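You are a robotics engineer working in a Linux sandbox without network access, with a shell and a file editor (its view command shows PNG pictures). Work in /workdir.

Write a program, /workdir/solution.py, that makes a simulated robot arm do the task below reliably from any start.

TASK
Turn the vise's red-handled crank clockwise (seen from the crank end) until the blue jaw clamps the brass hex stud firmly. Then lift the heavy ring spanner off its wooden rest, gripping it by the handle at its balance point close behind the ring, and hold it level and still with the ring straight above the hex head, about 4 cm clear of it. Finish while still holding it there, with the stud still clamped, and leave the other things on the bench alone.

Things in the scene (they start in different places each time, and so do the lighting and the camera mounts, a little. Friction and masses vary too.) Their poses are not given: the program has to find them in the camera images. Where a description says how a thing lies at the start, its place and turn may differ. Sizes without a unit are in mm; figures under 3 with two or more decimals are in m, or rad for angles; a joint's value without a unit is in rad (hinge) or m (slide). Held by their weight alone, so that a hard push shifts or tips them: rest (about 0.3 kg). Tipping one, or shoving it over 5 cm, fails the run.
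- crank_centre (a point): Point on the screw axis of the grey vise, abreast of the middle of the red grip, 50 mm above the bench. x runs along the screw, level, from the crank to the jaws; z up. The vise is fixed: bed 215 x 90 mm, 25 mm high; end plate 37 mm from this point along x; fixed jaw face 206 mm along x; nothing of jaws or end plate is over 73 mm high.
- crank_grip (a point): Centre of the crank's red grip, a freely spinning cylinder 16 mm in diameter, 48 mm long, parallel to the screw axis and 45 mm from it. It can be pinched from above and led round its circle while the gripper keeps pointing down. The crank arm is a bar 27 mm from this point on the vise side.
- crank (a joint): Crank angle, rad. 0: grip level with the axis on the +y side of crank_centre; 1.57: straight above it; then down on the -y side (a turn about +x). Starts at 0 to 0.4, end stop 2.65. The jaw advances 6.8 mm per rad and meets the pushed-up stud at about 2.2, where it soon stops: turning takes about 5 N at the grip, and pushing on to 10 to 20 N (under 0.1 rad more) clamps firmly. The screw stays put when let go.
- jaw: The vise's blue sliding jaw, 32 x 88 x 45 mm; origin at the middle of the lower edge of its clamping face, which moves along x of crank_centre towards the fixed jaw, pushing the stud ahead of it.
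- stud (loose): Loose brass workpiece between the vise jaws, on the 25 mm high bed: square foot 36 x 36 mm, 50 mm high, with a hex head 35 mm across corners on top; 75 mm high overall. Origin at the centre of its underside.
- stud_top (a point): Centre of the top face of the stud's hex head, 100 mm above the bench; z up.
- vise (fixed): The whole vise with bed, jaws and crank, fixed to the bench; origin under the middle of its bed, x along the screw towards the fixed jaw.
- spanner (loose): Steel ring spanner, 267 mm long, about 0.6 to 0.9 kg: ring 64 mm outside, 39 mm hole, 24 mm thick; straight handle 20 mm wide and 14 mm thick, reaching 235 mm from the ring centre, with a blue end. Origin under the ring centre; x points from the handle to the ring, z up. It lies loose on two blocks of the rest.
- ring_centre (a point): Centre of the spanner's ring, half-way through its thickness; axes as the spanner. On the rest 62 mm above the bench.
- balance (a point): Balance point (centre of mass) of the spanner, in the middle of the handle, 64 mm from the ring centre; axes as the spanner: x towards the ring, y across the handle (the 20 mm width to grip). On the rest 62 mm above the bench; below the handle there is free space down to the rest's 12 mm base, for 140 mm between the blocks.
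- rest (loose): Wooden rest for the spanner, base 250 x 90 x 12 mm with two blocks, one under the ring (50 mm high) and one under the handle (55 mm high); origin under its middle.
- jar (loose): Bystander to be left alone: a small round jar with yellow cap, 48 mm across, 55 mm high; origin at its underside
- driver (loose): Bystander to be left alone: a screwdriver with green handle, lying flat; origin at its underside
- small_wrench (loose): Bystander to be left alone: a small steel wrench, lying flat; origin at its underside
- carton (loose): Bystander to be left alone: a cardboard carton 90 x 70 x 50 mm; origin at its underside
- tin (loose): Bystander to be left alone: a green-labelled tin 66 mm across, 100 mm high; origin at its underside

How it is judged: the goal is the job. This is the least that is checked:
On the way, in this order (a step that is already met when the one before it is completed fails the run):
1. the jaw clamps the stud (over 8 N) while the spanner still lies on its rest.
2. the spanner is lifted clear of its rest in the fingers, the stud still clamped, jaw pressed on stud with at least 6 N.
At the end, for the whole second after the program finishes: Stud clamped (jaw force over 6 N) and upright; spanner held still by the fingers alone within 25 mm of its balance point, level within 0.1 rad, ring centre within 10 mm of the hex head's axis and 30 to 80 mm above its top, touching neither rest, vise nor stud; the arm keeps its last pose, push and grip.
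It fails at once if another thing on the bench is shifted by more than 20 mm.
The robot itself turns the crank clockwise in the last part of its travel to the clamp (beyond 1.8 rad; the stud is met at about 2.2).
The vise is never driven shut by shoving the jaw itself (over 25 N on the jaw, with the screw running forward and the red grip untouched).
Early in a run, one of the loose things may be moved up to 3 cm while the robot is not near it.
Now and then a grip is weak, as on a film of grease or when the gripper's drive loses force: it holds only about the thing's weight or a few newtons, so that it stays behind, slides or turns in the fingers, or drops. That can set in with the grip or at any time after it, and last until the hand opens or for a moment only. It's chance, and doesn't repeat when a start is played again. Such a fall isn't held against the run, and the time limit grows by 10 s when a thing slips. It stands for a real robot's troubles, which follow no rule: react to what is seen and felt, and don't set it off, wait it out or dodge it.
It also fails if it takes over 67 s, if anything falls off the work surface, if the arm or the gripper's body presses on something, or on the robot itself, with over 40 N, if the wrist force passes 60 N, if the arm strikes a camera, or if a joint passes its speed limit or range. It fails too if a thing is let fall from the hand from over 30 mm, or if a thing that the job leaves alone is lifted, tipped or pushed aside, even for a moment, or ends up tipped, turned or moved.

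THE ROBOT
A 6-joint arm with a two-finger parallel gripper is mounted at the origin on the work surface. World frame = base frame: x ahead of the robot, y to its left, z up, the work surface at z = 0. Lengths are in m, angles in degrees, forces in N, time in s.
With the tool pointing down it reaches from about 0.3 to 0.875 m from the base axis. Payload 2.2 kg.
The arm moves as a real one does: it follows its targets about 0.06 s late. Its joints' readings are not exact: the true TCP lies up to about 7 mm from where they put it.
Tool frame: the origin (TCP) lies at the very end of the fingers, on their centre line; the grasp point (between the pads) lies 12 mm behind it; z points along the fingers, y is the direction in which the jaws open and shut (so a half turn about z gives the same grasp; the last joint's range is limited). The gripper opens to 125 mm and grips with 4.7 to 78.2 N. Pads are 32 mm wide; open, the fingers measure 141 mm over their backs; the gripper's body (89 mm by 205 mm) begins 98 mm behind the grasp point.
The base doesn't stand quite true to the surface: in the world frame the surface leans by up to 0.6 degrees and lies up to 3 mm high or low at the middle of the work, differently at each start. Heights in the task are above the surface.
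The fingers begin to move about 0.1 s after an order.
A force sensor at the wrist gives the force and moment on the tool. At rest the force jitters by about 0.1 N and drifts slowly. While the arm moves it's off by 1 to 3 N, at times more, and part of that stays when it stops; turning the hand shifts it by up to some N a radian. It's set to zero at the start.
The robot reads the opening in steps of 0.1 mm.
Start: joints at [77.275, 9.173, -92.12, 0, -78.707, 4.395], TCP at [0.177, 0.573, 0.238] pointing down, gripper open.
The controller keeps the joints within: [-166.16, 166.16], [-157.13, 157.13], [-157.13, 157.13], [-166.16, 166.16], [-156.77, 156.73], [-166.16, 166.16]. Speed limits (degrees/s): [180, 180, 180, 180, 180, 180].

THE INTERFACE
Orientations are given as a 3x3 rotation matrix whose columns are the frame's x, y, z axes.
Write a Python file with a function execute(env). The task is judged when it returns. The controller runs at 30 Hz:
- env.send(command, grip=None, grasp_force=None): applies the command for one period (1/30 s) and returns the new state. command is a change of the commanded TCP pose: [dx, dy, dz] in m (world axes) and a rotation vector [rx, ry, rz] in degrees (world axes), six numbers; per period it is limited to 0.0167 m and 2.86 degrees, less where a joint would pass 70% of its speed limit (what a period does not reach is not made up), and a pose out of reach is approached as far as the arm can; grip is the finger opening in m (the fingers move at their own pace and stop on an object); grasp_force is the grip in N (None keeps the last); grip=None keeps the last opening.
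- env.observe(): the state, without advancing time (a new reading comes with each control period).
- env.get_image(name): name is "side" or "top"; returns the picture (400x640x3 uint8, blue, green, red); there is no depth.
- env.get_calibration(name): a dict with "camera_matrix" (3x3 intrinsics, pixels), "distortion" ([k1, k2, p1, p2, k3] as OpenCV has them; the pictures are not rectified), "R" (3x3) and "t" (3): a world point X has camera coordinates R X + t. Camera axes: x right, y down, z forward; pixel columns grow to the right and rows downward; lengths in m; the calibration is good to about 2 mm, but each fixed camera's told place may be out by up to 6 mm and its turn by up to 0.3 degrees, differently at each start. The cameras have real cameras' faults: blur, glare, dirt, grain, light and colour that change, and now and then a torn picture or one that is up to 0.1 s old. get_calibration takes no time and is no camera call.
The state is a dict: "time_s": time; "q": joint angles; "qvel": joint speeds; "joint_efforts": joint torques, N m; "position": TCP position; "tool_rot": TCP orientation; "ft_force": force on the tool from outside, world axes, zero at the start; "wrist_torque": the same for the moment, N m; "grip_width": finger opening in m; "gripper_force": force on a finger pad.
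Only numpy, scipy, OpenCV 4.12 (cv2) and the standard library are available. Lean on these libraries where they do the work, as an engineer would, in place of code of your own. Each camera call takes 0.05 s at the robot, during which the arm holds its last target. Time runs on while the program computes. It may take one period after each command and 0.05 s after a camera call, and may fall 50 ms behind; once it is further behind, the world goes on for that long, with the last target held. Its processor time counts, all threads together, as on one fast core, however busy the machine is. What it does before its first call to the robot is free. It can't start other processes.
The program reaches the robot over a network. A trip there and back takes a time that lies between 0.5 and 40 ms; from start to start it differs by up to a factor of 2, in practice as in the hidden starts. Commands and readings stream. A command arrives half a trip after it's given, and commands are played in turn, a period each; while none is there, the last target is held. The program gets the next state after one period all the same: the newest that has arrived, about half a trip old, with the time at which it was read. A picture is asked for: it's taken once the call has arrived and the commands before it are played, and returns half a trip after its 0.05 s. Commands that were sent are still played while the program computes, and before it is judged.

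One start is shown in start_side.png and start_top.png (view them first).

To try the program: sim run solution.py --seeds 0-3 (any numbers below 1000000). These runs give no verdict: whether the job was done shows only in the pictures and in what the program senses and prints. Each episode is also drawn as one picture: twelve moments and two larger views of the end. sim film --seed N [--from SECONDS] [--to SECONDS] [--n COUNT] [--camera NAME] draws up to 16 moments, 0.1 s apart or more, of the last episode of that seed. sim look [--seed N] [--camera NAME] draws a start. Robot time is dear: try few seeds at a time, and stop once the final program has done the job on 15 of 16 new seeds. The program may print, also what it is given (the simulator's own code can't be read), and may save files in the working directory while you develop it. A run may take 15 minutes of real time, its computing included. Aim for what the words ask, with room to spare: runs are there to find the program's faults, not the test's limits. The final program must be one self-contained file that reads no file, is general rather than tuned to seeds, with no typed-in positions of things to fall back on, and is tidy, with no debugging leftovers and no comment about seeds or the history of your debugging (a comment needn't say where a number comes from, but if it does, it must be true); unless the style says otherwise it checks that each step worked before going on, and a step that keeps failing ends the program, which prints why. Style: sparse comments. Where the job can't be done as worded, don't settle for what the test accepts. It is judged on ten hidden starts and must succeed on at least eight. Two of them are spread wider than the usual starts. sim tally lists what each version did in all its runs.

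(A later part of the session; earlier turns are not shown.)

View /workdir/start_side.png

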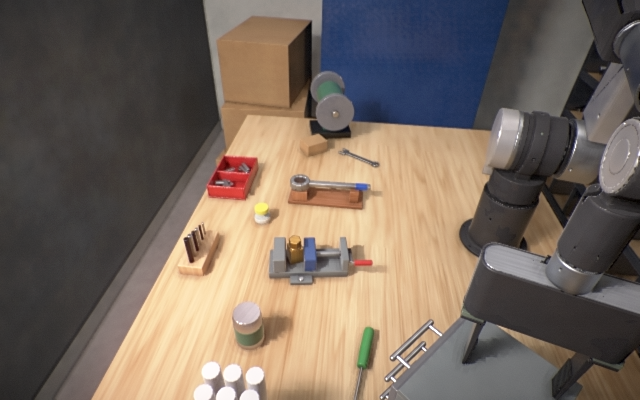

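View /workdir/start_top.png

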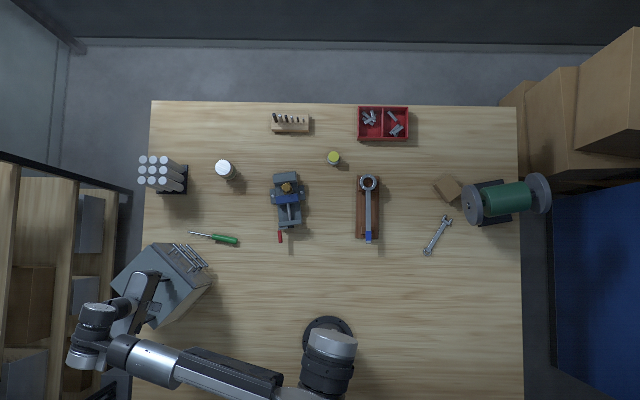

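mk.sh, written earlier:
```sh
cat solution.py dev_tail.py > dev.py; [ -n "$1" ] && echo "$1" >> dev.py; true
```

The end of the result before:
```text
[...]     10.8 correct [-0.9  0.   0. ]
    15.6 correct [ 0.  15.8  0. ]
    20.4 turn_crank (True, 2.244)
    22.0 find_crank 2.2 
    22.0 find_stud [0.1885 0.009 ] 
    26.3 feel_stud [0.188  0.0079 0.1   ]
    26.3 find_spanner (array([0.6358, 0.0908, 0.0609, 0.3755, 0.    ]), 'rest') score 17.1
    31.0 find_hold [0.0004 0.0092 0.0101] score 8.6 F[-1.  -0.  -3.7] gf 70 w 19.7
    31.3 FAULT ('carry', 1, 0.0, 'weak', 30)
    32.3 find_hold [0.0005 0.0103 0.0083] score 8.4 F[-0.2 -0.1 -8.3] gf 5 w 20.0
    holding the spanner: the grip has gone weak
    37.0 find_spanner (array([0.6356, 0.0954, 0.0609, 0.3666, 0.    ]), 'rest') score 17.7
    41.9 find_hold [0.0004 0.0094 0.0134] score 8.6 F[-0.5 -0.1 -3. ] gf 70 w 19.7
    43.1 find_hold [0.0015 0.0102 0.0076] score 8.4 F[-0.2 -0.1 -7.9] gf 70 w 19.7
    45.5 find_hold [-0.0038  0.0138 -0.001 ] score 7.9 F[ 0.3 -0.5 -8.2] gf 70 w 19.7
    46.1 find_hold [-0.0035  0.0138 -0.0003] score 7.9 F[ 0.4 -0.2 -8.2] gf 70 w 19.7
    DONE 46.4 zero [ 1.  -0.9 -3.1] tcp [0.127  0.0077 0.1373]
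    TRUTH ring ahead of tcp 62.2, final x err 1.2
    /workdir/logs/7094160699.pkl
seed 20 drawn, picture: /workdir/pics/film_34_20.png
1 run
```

```bash
cd /workdir; sh mk.sh "
_lv=Job.locate_vise
def lv(s):
    _lv(s);a=s.arm;a.rise(s.origin[2]+.125);a.step(grip=.06);a.move(s.at(.181,s.stud[1],.125));a.move(s.at(.181,s.stud[1],.085));a.settle();a.fingers(0.,30);a.move(s.at(.181,s.stud[1],.088),s.yaw+.55);a.move(s.at(.181,s.stud[1],.085));a.fingers(.06);a.rise(s.origin[2]+.125);print('SKEWED',_now())
Job.locate_vise=lv
"; sim run dev.py --seeds 22
sh mk.sh "
FAULT=('carry',2,0.5,'weak',.25)
_ls=Job.locate_spanner
def ls(s):
    first=s.home is None;p,l=_ls(s)
    if first:p=p.copy();p[:3]-=.010*frame(p[3])[:,0]
    return p,l
Job.locate_spanner=ls
"; sim run dev.py --seeds 23
```

```text
seed 22: ran (45.98 s, 0.13 s of it while the program computed)
  peaks (forces smoothed over 0.04 s; joint_speed as a share of its limit): {'wrist_N': 26.37, 'joint_speed': 0.39}
  printed:
    1.0 find_vise (array([ 0.4986, -0.298 , -0.    ,  0.2592,  0.0742]), array([ 0.0013, -0.0021,  0.    ])) 
    1.0 find_stud [0.181  0.0075] 
    8.4 correct [ 0.   0.  -4.6]
    10.9 correct [3.4 0.  0. ]
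    SKEWED 15.125
    18.9 correct [0.  3.8 0. ]
    23.7 turn_crank (True, 2.214)
    25.4 find_crank 2.2 
    25.4 find_stud [0.1885 0.006 ] 
    29.8 feel_stud [0.188  0.0047 0.1   ]
    29.8 find_spanner (array([0.648 , 0.0565, 0.0574, 0.2256, 0.    ]), 'rest') score 17.8
    34.4 find_hold [0.0003 0.0161 0.0025] score 8.4 F[-0.3 -1.2 -3.8] gf 70 w 19.7
    35.6 find_hold [0.0014 0.0162 0.0002] score 8.3 F[-0.6 -0.2 -8.7] gf 70 w 19.7
    38.1 find_hold [-0.0019  0.015  -0.0262] score 7.5 F[-0.1 -0.3 -8.3] gf 70 w 19.7
    38.7 find_hold [-0.0011  0.0148 -0.0243] score 7.5 F[-0.3 -0.2 -8.5] gf 70 w 19.7
    DONE 39.0 zero [ -2.    0.1 -13.7] tcp [0.1258 0.005  0.1375]
    TRUTH ring ahead of tcp 61.9, final x err -0.3
    /workdir/logs/9276956457.pkl
seed 22 drawn, picture: /workdir/pics/film_35_22.png
1 run
seed 23: ran (52.94 s, 0.51 s of it while the program computed)
  peaks (forces smoothed over 0.04 s; joint_speed as a share of its limit): {'wrist_N': 14.37, 'joint_speed': 0.39}
  printed:
    1.1 find_vise (array([ 0.4916,  0.2932, -0.    , -0.4181,  0.1785]), array([0.0007, 0.0013, 0.    ])) 
    1.1 find_stud [ 0.1795 -0.003 ] 
    6.3 correct [ 0.   0.  -2.3]
    8.3 correct [-8.7  0.   0. ]
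    12.1 correct [0.  3.1 0. ]
    17.0 turn_crank (True, 2.253)
    18.5 find_crank 2.16 
    18.5 find_stud [ 0.1885 -0.003 ] 
    23.4 feel_stud [ 0.188  -0.0009  0.1   ]
    23.4 find_spanner (array([ 0.6052, -0.0493,  0.0597, -0.1933,  0.    ]), 'rest') score 18.5
    27.7 find_hold [0.0101 0.0163 0.0085] score 8.3 F[-0.6 -0.7 -3.5] gf 70 w 19.7
    29.0 find_hold [0.0097 0.0168 0.0064] score 7.9 F[-0.1 -0.1 -7.4] gf 70 w 19.7
    29.7 FAULT ('carry', 2, 0.5, 'weak', 0.25)
    31.0 find_hold [ 0.01    0.0089 -0.2874] score 7.6 F[-0.5 -0.6 -7.8] gf 70 w 19.7
    holding the spanner: the spanner shifted in the fingers
    37.2 find_spanner (array([ 0.6059, -0.0521,  0.0597, -0.205 ,  0.    ]), 'rest') score 18.5
    42.0 find_hold [-0.0001  0.0164  0.0117] score 8.2 F[-0.5 -0.3 -3.8] gf 70 w 19.7
    43.2 find_hold [0.     0.0169 0.0044] score 7.9 F[-0.   0.1 -7.7] gf 70 w 19.7
    45.3 find_hold [0.0009 0.017  0.0095] score 7.3 F[-0.1 -0.4 -7.6] gf 70 w 19.7
    45.9 find_hold [-0.0019  0.0156 -0.0049] score 7.3 F[-0.   0.3 -7.7] gf 70 w 19.7
    DONE 46.2 zero [ 1.4 -1.5 -2.7] tcp [ 0.1226 -0.0007  0.1368]
    TRUTH ring ahead of tcp 65.8, final x err 0.3
    /workdir/logs/9348934948.pkl
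seed 23 drawn, picture: /workdir/pics/film_36_23.png
1 run
```

```bash
cd /workdir; sh mk.sh "
_lv=Job.locate_vise
def lv(s):
    _lv(s);a=s.arm;a.rise(s.origin[2]+.125);a.step(grip=.06);a.move(s.at(.181,s.stud[1],.125));a.move(s.at(.181,s.stud[1],.085));a.settle();a.fingers(0.,30);a.move(s.at(.181,s.stud[1],.088),s.yaw-.6);a.move(s.at(.181,s.stud[1],.085));a.fingers(.06);a.rise(s.origin[2]+.125);print('SKEWED',_now())
Job.locate_vise=lv
_tc=Job.turn_crank;_k=[]
def tc(s,end):
    _k.append(1)
    return (_tc(s,.7) or True) if len(_k)==1 else _tc(s,end)
Job.turn_crank=tc
"; sim run dev.py --seeds 24; sed -n '/^class Arm/,/def holding/p' solution.py
```

```text
seed 24: ran (61.91 s, 0.1 s of it while the program computed)
  peaks (forces smoothed over 0.04 s; joint_speed as a share of its limit): {'wrist_N': 43.48, 'joint_speed': 0.41}
  printed:
    1.5 find_vise (array([ 0.4282, -0.1807,  0.    , -0.4041,  0.085 ]), array([-0.005 ,  0.0087,  0.    ])) 
    1.5 find_stud [0.1795 0.0075] 
    8.5 correct [ 0.   0.  -5.2]
    10.8 correct [-3.3  0.   0. ]
    SKEWED 14.6833
    18.2 correct [0.  2.4 0. ]
    20.1 turn_crank (False, 0.719)
    21.4 find_crank 0.76 
    21.4 find_stud [0.181 0.003] 
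    clamping: the crank went stiff at 0.76 rad without clamping the stud
    26.4 turn_crank (False, 0.144)
    37.2 find_crank 0.08 
    clamping: the stud slipped from the fingers
    40.8 correct [ 0. -0.  0.]
    45.7 turn_crank (True, 2.252)
    47.0 find_crank 2.2 
    47.0 find_stud [0.187  0.0045] 
    51.1 feel_stud [0.188  0.0038 0.1   ]
    51.1 find_spanner (array([ 0.5565,  0.1287,  0.0568, -0.3402,  0.    ]), 'rest') score 18.0
    55.8 find_hold [ 0.0007  0.0127 -0.0022] score 7.7 F[-0.3  0.1  1.2] gf 70 w 19.7
    57.2 find_hold [-0.0007  0.0148  0.005 ] score 7.7 F[-0.1  0.4 -6.7] gf 70 w 19.7
    59.8 find_hold [-0.0028  0.0174 -0.0095] score 7.6 F[-0.2  0.3 -7. ] gf 70 w 19.7
    60.3 find_hold [-0.0028  0.0179 -0.0073] score 7.7 F[-0.2  0.5 -7. ] gf 70 w 19.7
    DONE 60.6 zero [  7.8  -3.2 -34.1] tcp [0.1264 0.0031 0.1376]
    /workdir/logs/6172151210.pkl
seed 24 drawn, picture: /workdir/pics/film_37_24.png
1 run
class Arm:
    """Cartesian motion of the tool. A pose is x, y, z, yaw, pitch, fingers down at zero pitch."""

    def __init__(self, env):
        self.env, self.state = env, env.observe()
        self.sent = self.position, np.array(self.state["tool_rot"])
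        self.target = np.r_[self.position, bearing(self.sent[1][:, 0]), 0.0]
        self.trim, self.twist = np.zeros(3), np.zeros(3)  # make up for sag and joint friction
        self.trail = deque([self.target.copy()] * 4, maxlen=4)
        self.zero = np.zeros(3)
        self.watch = None

    @property
    def position(self):
        return np.array(self.state["position"])

    @property
    def pose(self):
        x = np.array(self.state["tool_rot"])[:, 0]
        return np.r_[self.position, bearing(x), np.arcsin(x[2])]

    @property
    def force(self):
        return self.state["ft_force"] - self.zero

    @property
    def width(self):
        return self.state["grip_width"]

    def step(self, position=None, free=False, grip=None, force=None):
        if position is not None:
            self.target[:3] = position
        self.trail.append(self.target.copy())
        axes = frame(*self.target[3:]) @ POINT_DOWN
        if free and np.linalg.norm(self.trail[-1] - self.trail[0]) < 0.007:
            lean = Rotation.from_matrix(axes @ np.transpose(self.state["tool_rot"])).as_rotvec()
            self.trim = np.clip(self.trim + 0.13 * (self.trail[0][:3] - self.position), -0.03, 0.03)
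            self.twist = np.clip(self.twist + 0.06 * lean, -0.07, 0.07)
        goal = self.target[:3] + self.trim, Rotation.from_rotvec(self.twist).as_matrix() @ axes
        turn = Rotation.from_matrix(goal[1] @ self.sent[1].T).as_rotvec(degrees=True)
        self.state = self.env.send(np.r_[goal[0] - self.sent[0], turn], grip, force)
        self.sent = goal
        if self.watch:
            self.watch()

    def wait(self, seconds, free=False):
        """Stays put and returns the mean force."""
        forces = []
        for _ in range(round(seconds / DT)):
            self.step(free=free)
            forces.append(self.force)
        return np.mean(forces, 0)

    def tare(self):
        self.zero = self.zero + self.wait(0.2, free=True)

    def settle(self):
        self.wait(0.2, free=True)
        for _ in range(20):
            if np.linalg.norm(self.target[:3] - self.position) < 0.001:
                break
            self.step(free=True)

    def move(self, position, yaw=None, pitch=0.0, speed=0.42, accel=1.6, bow=0.0, limit=25.0):
        """Moves through free space, swinging round the base; bow draws the path in towards it."""
        def polar(p):
            return np.r_[np.hypot(p[0], p[1]), bearing(p), p[2:]]

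        start = polar(self.target)
        change = polar(np.r_[position, self.target[3] if yaw is None else yaw, pitch]) - start
        length = np.linalg.norm(change[:3] * [1, start[0] + change[0] / 2, 1])
        turn = max(np.linalg.norm(change[3:]), abs(change[3] - change[1]), abs(change[1]))
        seconds = max(1.57 * length / speed, np.sqrt(5 * length / accel), 1.25 * turn,
                      0.8 * np.sqrt(turn), DT)
        count = int(np.ceil(seconds / DT))
        limit = max(limit, np.linalg.norm(self.force) + 8)
        for u in (1 - np.cos(np.pi * np.arange(1, count + 1) / count)) / 2:
            r, phi, *rest = start + u * change
            r -= bow * np.sin(np.pi * u)
            self.target = np.r_[r * np.cos(phi), r * np.sin(phi), rest]
            self.step(free=True)
            if np.linalg.norm(self.force) > limit:
                self.step(self.trail[0][:3])
                raise Setback("the hand ran into something")

    def rise(self, z, **how):
        self.move(np.r_[self.target[:2], max(z, self.target[2])], pitch=self.target[4], **how)

    def creep(self, goal, speed, limit=5.0):
        """Goes straight to goal; returns where it met resistance on the way, or None."""
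        start, before = self.target[:3].copy(), self.wait(0.1, free=True)
        length = np.linalg.norm(goal - start)
        along = (goal - start) / length
        done, pace = 0.0, 0.0
        for _ in range(int(length / speed / DT) + 7):
            pace = min(speed, pace + speed / 4)
            done = min(length, done + pace * DT)
            self.step(start + done * along, free=True)
            if (before - self.force) @ along > limit:
                self.step(self.trail[-2][:3])
                self.wait(0.1)
                self.accept()
                return self.position
        return None

    def accept(self):
        """Takes the place where contact holds the tool as its target, keeping the push."""
        self.trim = self.trim + self.target[:3] - self.position
        self.target[:3] = self.position
        self.trail.extend([self.target.copy()] * 4)

    def fingers(self, opening, force=None):
        """Moves the fingers and waits until they have stopped."""
        self.step(grip=opening, force=force)
        widths = deque(maxlen=4)
        self.wait(0.17)
        for _ in range(40):
            self.step()
            widths.append(self.width)
            if abs(self.width - opening) < 0.002 or (len(widths) == 4 and np.ptp(widths) < 0.0003):
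                break
        return self.width

    def pinch(self, force):
        """Closes on a fixed thing and gives way until the fingers are centred on it."""
        self.tare()
        self.fingers(0.0, force)
        across = frame(self.target[3])[:, 1]
        calm = 0
        for _ in range(60):
            push = self.force @ across
            calm = calm + 1 if abs(push) < 1.5 else 0
            if calm == 4:
                break
            self.step(self.target[:3] + across * push * 0.0015 * DT)
        self.accept()
        return self.width


# ---------------------------------------------------------------- the job

def retry(what, action, tries):
    for _ in range(tries):
        try:
            return action()
        except Setback as setback:
            reason = setback
            print(f"{what}: {setback}")
    raise Failure(f"{what} failed {tries} times, last because {reason}")


class Job:
    def __init__(self, env):
        self.env, self.arm = env, Arm(env)
        self.shifts = {"top": np.zeros(3), "side": np.zeros(3)}
        self.origin = self.yaw = self.axes = self.angle = self.stud = None
        self.views = self.earlier_views = self.home = self.hold = None
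        self.firm = False

    def run(self):
        arm = self.arm
        # The fingers may start resting on something, which falsifies the force sensor's zero.
        arm.rise(arm.position[2] + 0.06, accel=0.8, limit=np.inf)
        arm.settle()
        arm.tare()
        retry("finding the vise", self.locate_vise, 3)
        retry("clamping", self.clamp, 5)
        head = retry("feeling for the hex head", self.feel_stud, 3)
        self.earlier_views = self.views
        retry("holding the spanner", lambda: self.present_spanner(head), 5)

    def at(self, *point):
        return self.origin + self.axes @ point

    def local(self, point):
        return (point - self.origin) @ self.axes

    def correct(self, *change):
        """Moves the vise, and the cameras with it, to where a touch has found it."""
        change = self.axes @ change
        self.origin = self.origin + change
        for shift in self.shifts.values():
            shift += change

    def look(self, name):
        image = np.median([self.env.get_image(name) for _ in range(3)], 0)
        return View(image, self.env.get_calibration(name), self.shifts[name])

    def survey(self):
        """Draws the arm back out of both cameras' way and looks at the bench."""
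        arm = self.arm
        arm.rise(self.origin[2] + 0.125)
        phi = bearing(arm.target)
        arm.move([0.33 * np.cos(phi), 0.33 * np.sin(phi), 0.2], self.yaw)
        self.views = [self.look(name) for name in self.shifts]

    def locate_vise(self):
        arm = self.arm
        if self.origin is not None:
            self.survey()
        for shift in self.shifts.values():
            shift[:] = 0
        views = [self.look(name) for name in self.shifts]
        pose, apart = find_vise(views)
        self.origin, self.yaw, self.axes = pose[:3], pose[3], frame(pose[3])
        self.angle = np.clip(pose[4], 0, None)
        self.shifts["top"] -= apart
        self.shifts["side"] += apart
        self.stud = find_stud(views, self.origin, self.axes)

        x, y = PLATE_X + 0.006, -0.026
        arm.step(grip=0.0, force=20)
        arm.move(self.at(x, y, max(arm.target[2] - 0.03, 0.2)), self.yaw)
        arm.move(self.at(x, y, PLATE_TOP + 0.018))
        arm.settle()
        touch = arm.creep(self.at(x, y, PLATE_TOP - 0.016), 0.02)
        if touch is None:
            raise Setback("the end plate is not where it was seen")
        self.correct(0, 0, self.local(touch)[2] - PLATE_TOP)

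        arm.rise(self.origin[2] + PLATE_TOP + 0.01)
        arm.move(self.at(-0.003, y, PLATE_TOP + 0.008))
        arm.move(self.at(-0.003, y, PLATE_TOP - 0.0055))
        arm.wait(0.15, free=True)
        touch = arm.creep(self.at(PLATE_X + 0.008, y, PLATE_TOP - 0.0055), 0.025)
        if touch is None:
            raise Setback("the end plate's face is not where it was seen")
        self.correct(self.local(touch)[0] + PAD_HALF - PLATE_X, 0, 0)
        arm.move(self.at(0.005, y, PLATE_TOP))

    def clamp(self):
        askew = self.firm and self.angle < MEET - 0.3
        astray = self.stud[0] < jaw_face(0.0) or abs(self.stud[1]) > 0.032
        self.firm = False
        try:
            if askew or astray:
                if self.angle > 0.5:
                    self.turn_crank(0.15)
                self.reseat_stud()
                self.survey()
                self.stud = find_stud(self.views, self.origin, self.axes)
                if self.stud[0] < jaw_face(0.0):
                    raise Setback("the stud is still not between the jaws")
            self.firm = self.turn_crank(MEET + 0.35)
        finally:
            self.arm.fingers(max(self.arm.width, 0.05))
            self.survey()
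            self.angle = find_crank(self.views, self.origin, self.axes)
        self.stud = find_stud(self.views, self.origin, self.axes)
        if not self.firm:
            raise Setback("the crank met no resistance")
        if abs(self.angle - MEET) > 0.3 or abs(self.stud[0] - CLAMPED_X) > 0.012:
            raise Setback(f"the crank went stiff at {self.angle:.2f} rad without clamping the stud")

    def turn_crank(self, end):
        """Leads the grip round towards the angle end; True if it went stiff before that."""
        arm = self.arm
        grip = crank_grip(self.angle)
        tips = self.at(*grip) - DEPTH * UP
        clear = self.origin[2] + max(grip[2] + 0.026, PLATE_TOP + 0.015)
        arm.rise(clear)
        arm.step(grip=0.064)
        arm.move(np.r_[tips[:2], max(clear, arm.target[2] - 0.08)], self.yaw)
        arm.move(np.r_[tips[:2], self.origin[2] + grip[2] + 0.014])
        arm.settle()
        if arm.creep(tips, 0.045, limit=7) is not None:
            raise Setback("a finger landed on the crank")
        if abs(arm.pinch(9) - GRIP_WIDTH) > 0.003:
            raise Setback("the fingers missed the red grip")
        if self.angle < 0.5:  # here a sideways push cannot turn the crank
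            self.correct(0, self.local(arm.position)[1] - grip[1], 0)
        arm.step(force=50)
        arm.wait(0.15)

        sense, lead = np.sign(end - self.angle), self.angle
        centre = arm.position - CRANK_R * self.axes @ radial(lead)
        give, pace, stiff = np.zeros(3), 0.0, False
        for _ in range(round(9 / DT)):
            _, y, z = (arm.position - centre) @ self.axes
            self.angle = np.arctan2(-y, z) + np.pi / 2
            tangent = sense * self.axes @ radial(self.angle + np.pi / 2)
            push = -arm.force @ tangent
            stiff = push > CLAMP_PUSH
            if stiff or sense * (self.angle - end) > 0:
                break
            if abs(arm.width - GRIP_WIDTH) > 0.005 or np.linalg.norm(give) > 0.02:
                raise Setback("the red grip slipped from the fingers")
            fastest = 0.3 if sense > 0 and self.angle > MEET - 0.25 else 0.75
            pace = min(pace + 0.1, fastest, 0.06 * (CLAMP_PUSH + 3 - push))
            lead += sense * pace * DT
            give += (arm.force + push * tangent) * 0.0007 * DT
            arm.step(centre + give + CRANK_R * self.axes @ radial(lead))
        if stiff:
            stiff = -arm.wait(0.25) @ tangent > CLAMP_PUSH - 3
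        arm.step(arm.target[:3] - tangent * 0.003)
        arm.wait(0.1)
        arm.fingers(0.05)
        return stiff

    def reseat_stud(self):
        """Stands the stud square in the middle of the open jaws."""
        arm = self.arm
        gap = (jaw_face(self.angle) + FIXED_JAW_X) / 2
        x, y = self.stud
        x = gap if x > jaw_face(0.0) else np.clip(x, 0.078, 0.098)
        head, above = STUD_TOP - 0.017, STUD_TOP + 0.012

        # The foot's width at two slightly different turns of the hand tells how it is turned.
        turns, widths = np.array([-0.08, 0.08]), []
        arm.rise(self.origin[2] + above)
        arm.step(grip=0.072)
        arm.move(self.at(x, y, above), self.yaw + turns[0])
        arm.settle()
        if arm.creep(self.at(x, y, 0.06), 0.055, limit=7) is not None:
            raise Setback("the fingers do not fit beside the stud")
        for turn in turns:
            arm.move(self.at(x, y, 0.06), self.yaw + turn)
            widths.append(arm.fingers(0.0, 6))
            arm.fingers(arm.width + 0.012)
        if min(widths) < FOOT - 0.003:
            raise Setback("the fingers missed the stud's foot")
        skews = span(np.pi / 4, 91)
        relative = skews[:, None] - turns
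        expected = FOOT * (abs(np.cos(relative)) + abs(np.sin(relative)))
        skew = skews[((expected - widths) ** 2).sum(1).argmin()]

        square = self.yaw + np.copysign(np.pi / 2, bearing(self.origin) - self.yaw - skew)
        arm.step(grip=0.06)
        arm.rise(self.origin[2] + head)
        arm.move(self.at(self.stud[0], y, head), square + skew)
        if not 0.028 < arm.fingers(0.0, 10) < 0.037:
            raise Setback("the fingers missed the hex head")
        arm.step(force=50)
        arm.wait(0.15)
        arm.rise(self.origin[2] + head + 0.056, accel=0.8)
        arm.move(self.at(gap, 0, head + 0.056), square, accel=0.8)
        arm.settle()
        if arm.width < 0.025:
            raise Setback("the stud slipped from the fingers")
        touch = arm.creep(self.at(gap, 0, head + 0.006), 0.04, limit=8)
        if touch is None:
            arm.creep(self.at(gap, 0, head - 0.004), 0.015)
        arm.fingers(0.06)

    def feel_stud(self):
        """The top of the clamped stud in the arm's own readings."""
        arm = self.arm
        y = self.stud[1]
        arm.rise(self.origin[2] + STUD_TOP + 0.012)
        arm.step(grip=0.07)
        arm.move(self.at(CLAMPED_X, y, STUD_TOP + 0.025), self.yaw)
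        arm.move(self.at(CLAMPED_X, y, STUD_TOP + 0.008))
        arm.settle()
        landed = arm.creep(self.at(CLAMPED_X, y, STUD_TOP - 0.015), 0.045, limit=7) is not None
        width = 0.0 if landed else arm.pinch(8)
        y = self.local(arm.position)[1]
        arm.fingers(0.055)
        if not 0.028 < width < 0.037:
            self.survey()
            self.stud = find_stud(self.views, self.origin, self.axes)
            raise Setback("the fingers missed the hex head")
        return self.at(CLAMPED_X, y, STUD_TOP)

    def holding(self):
```

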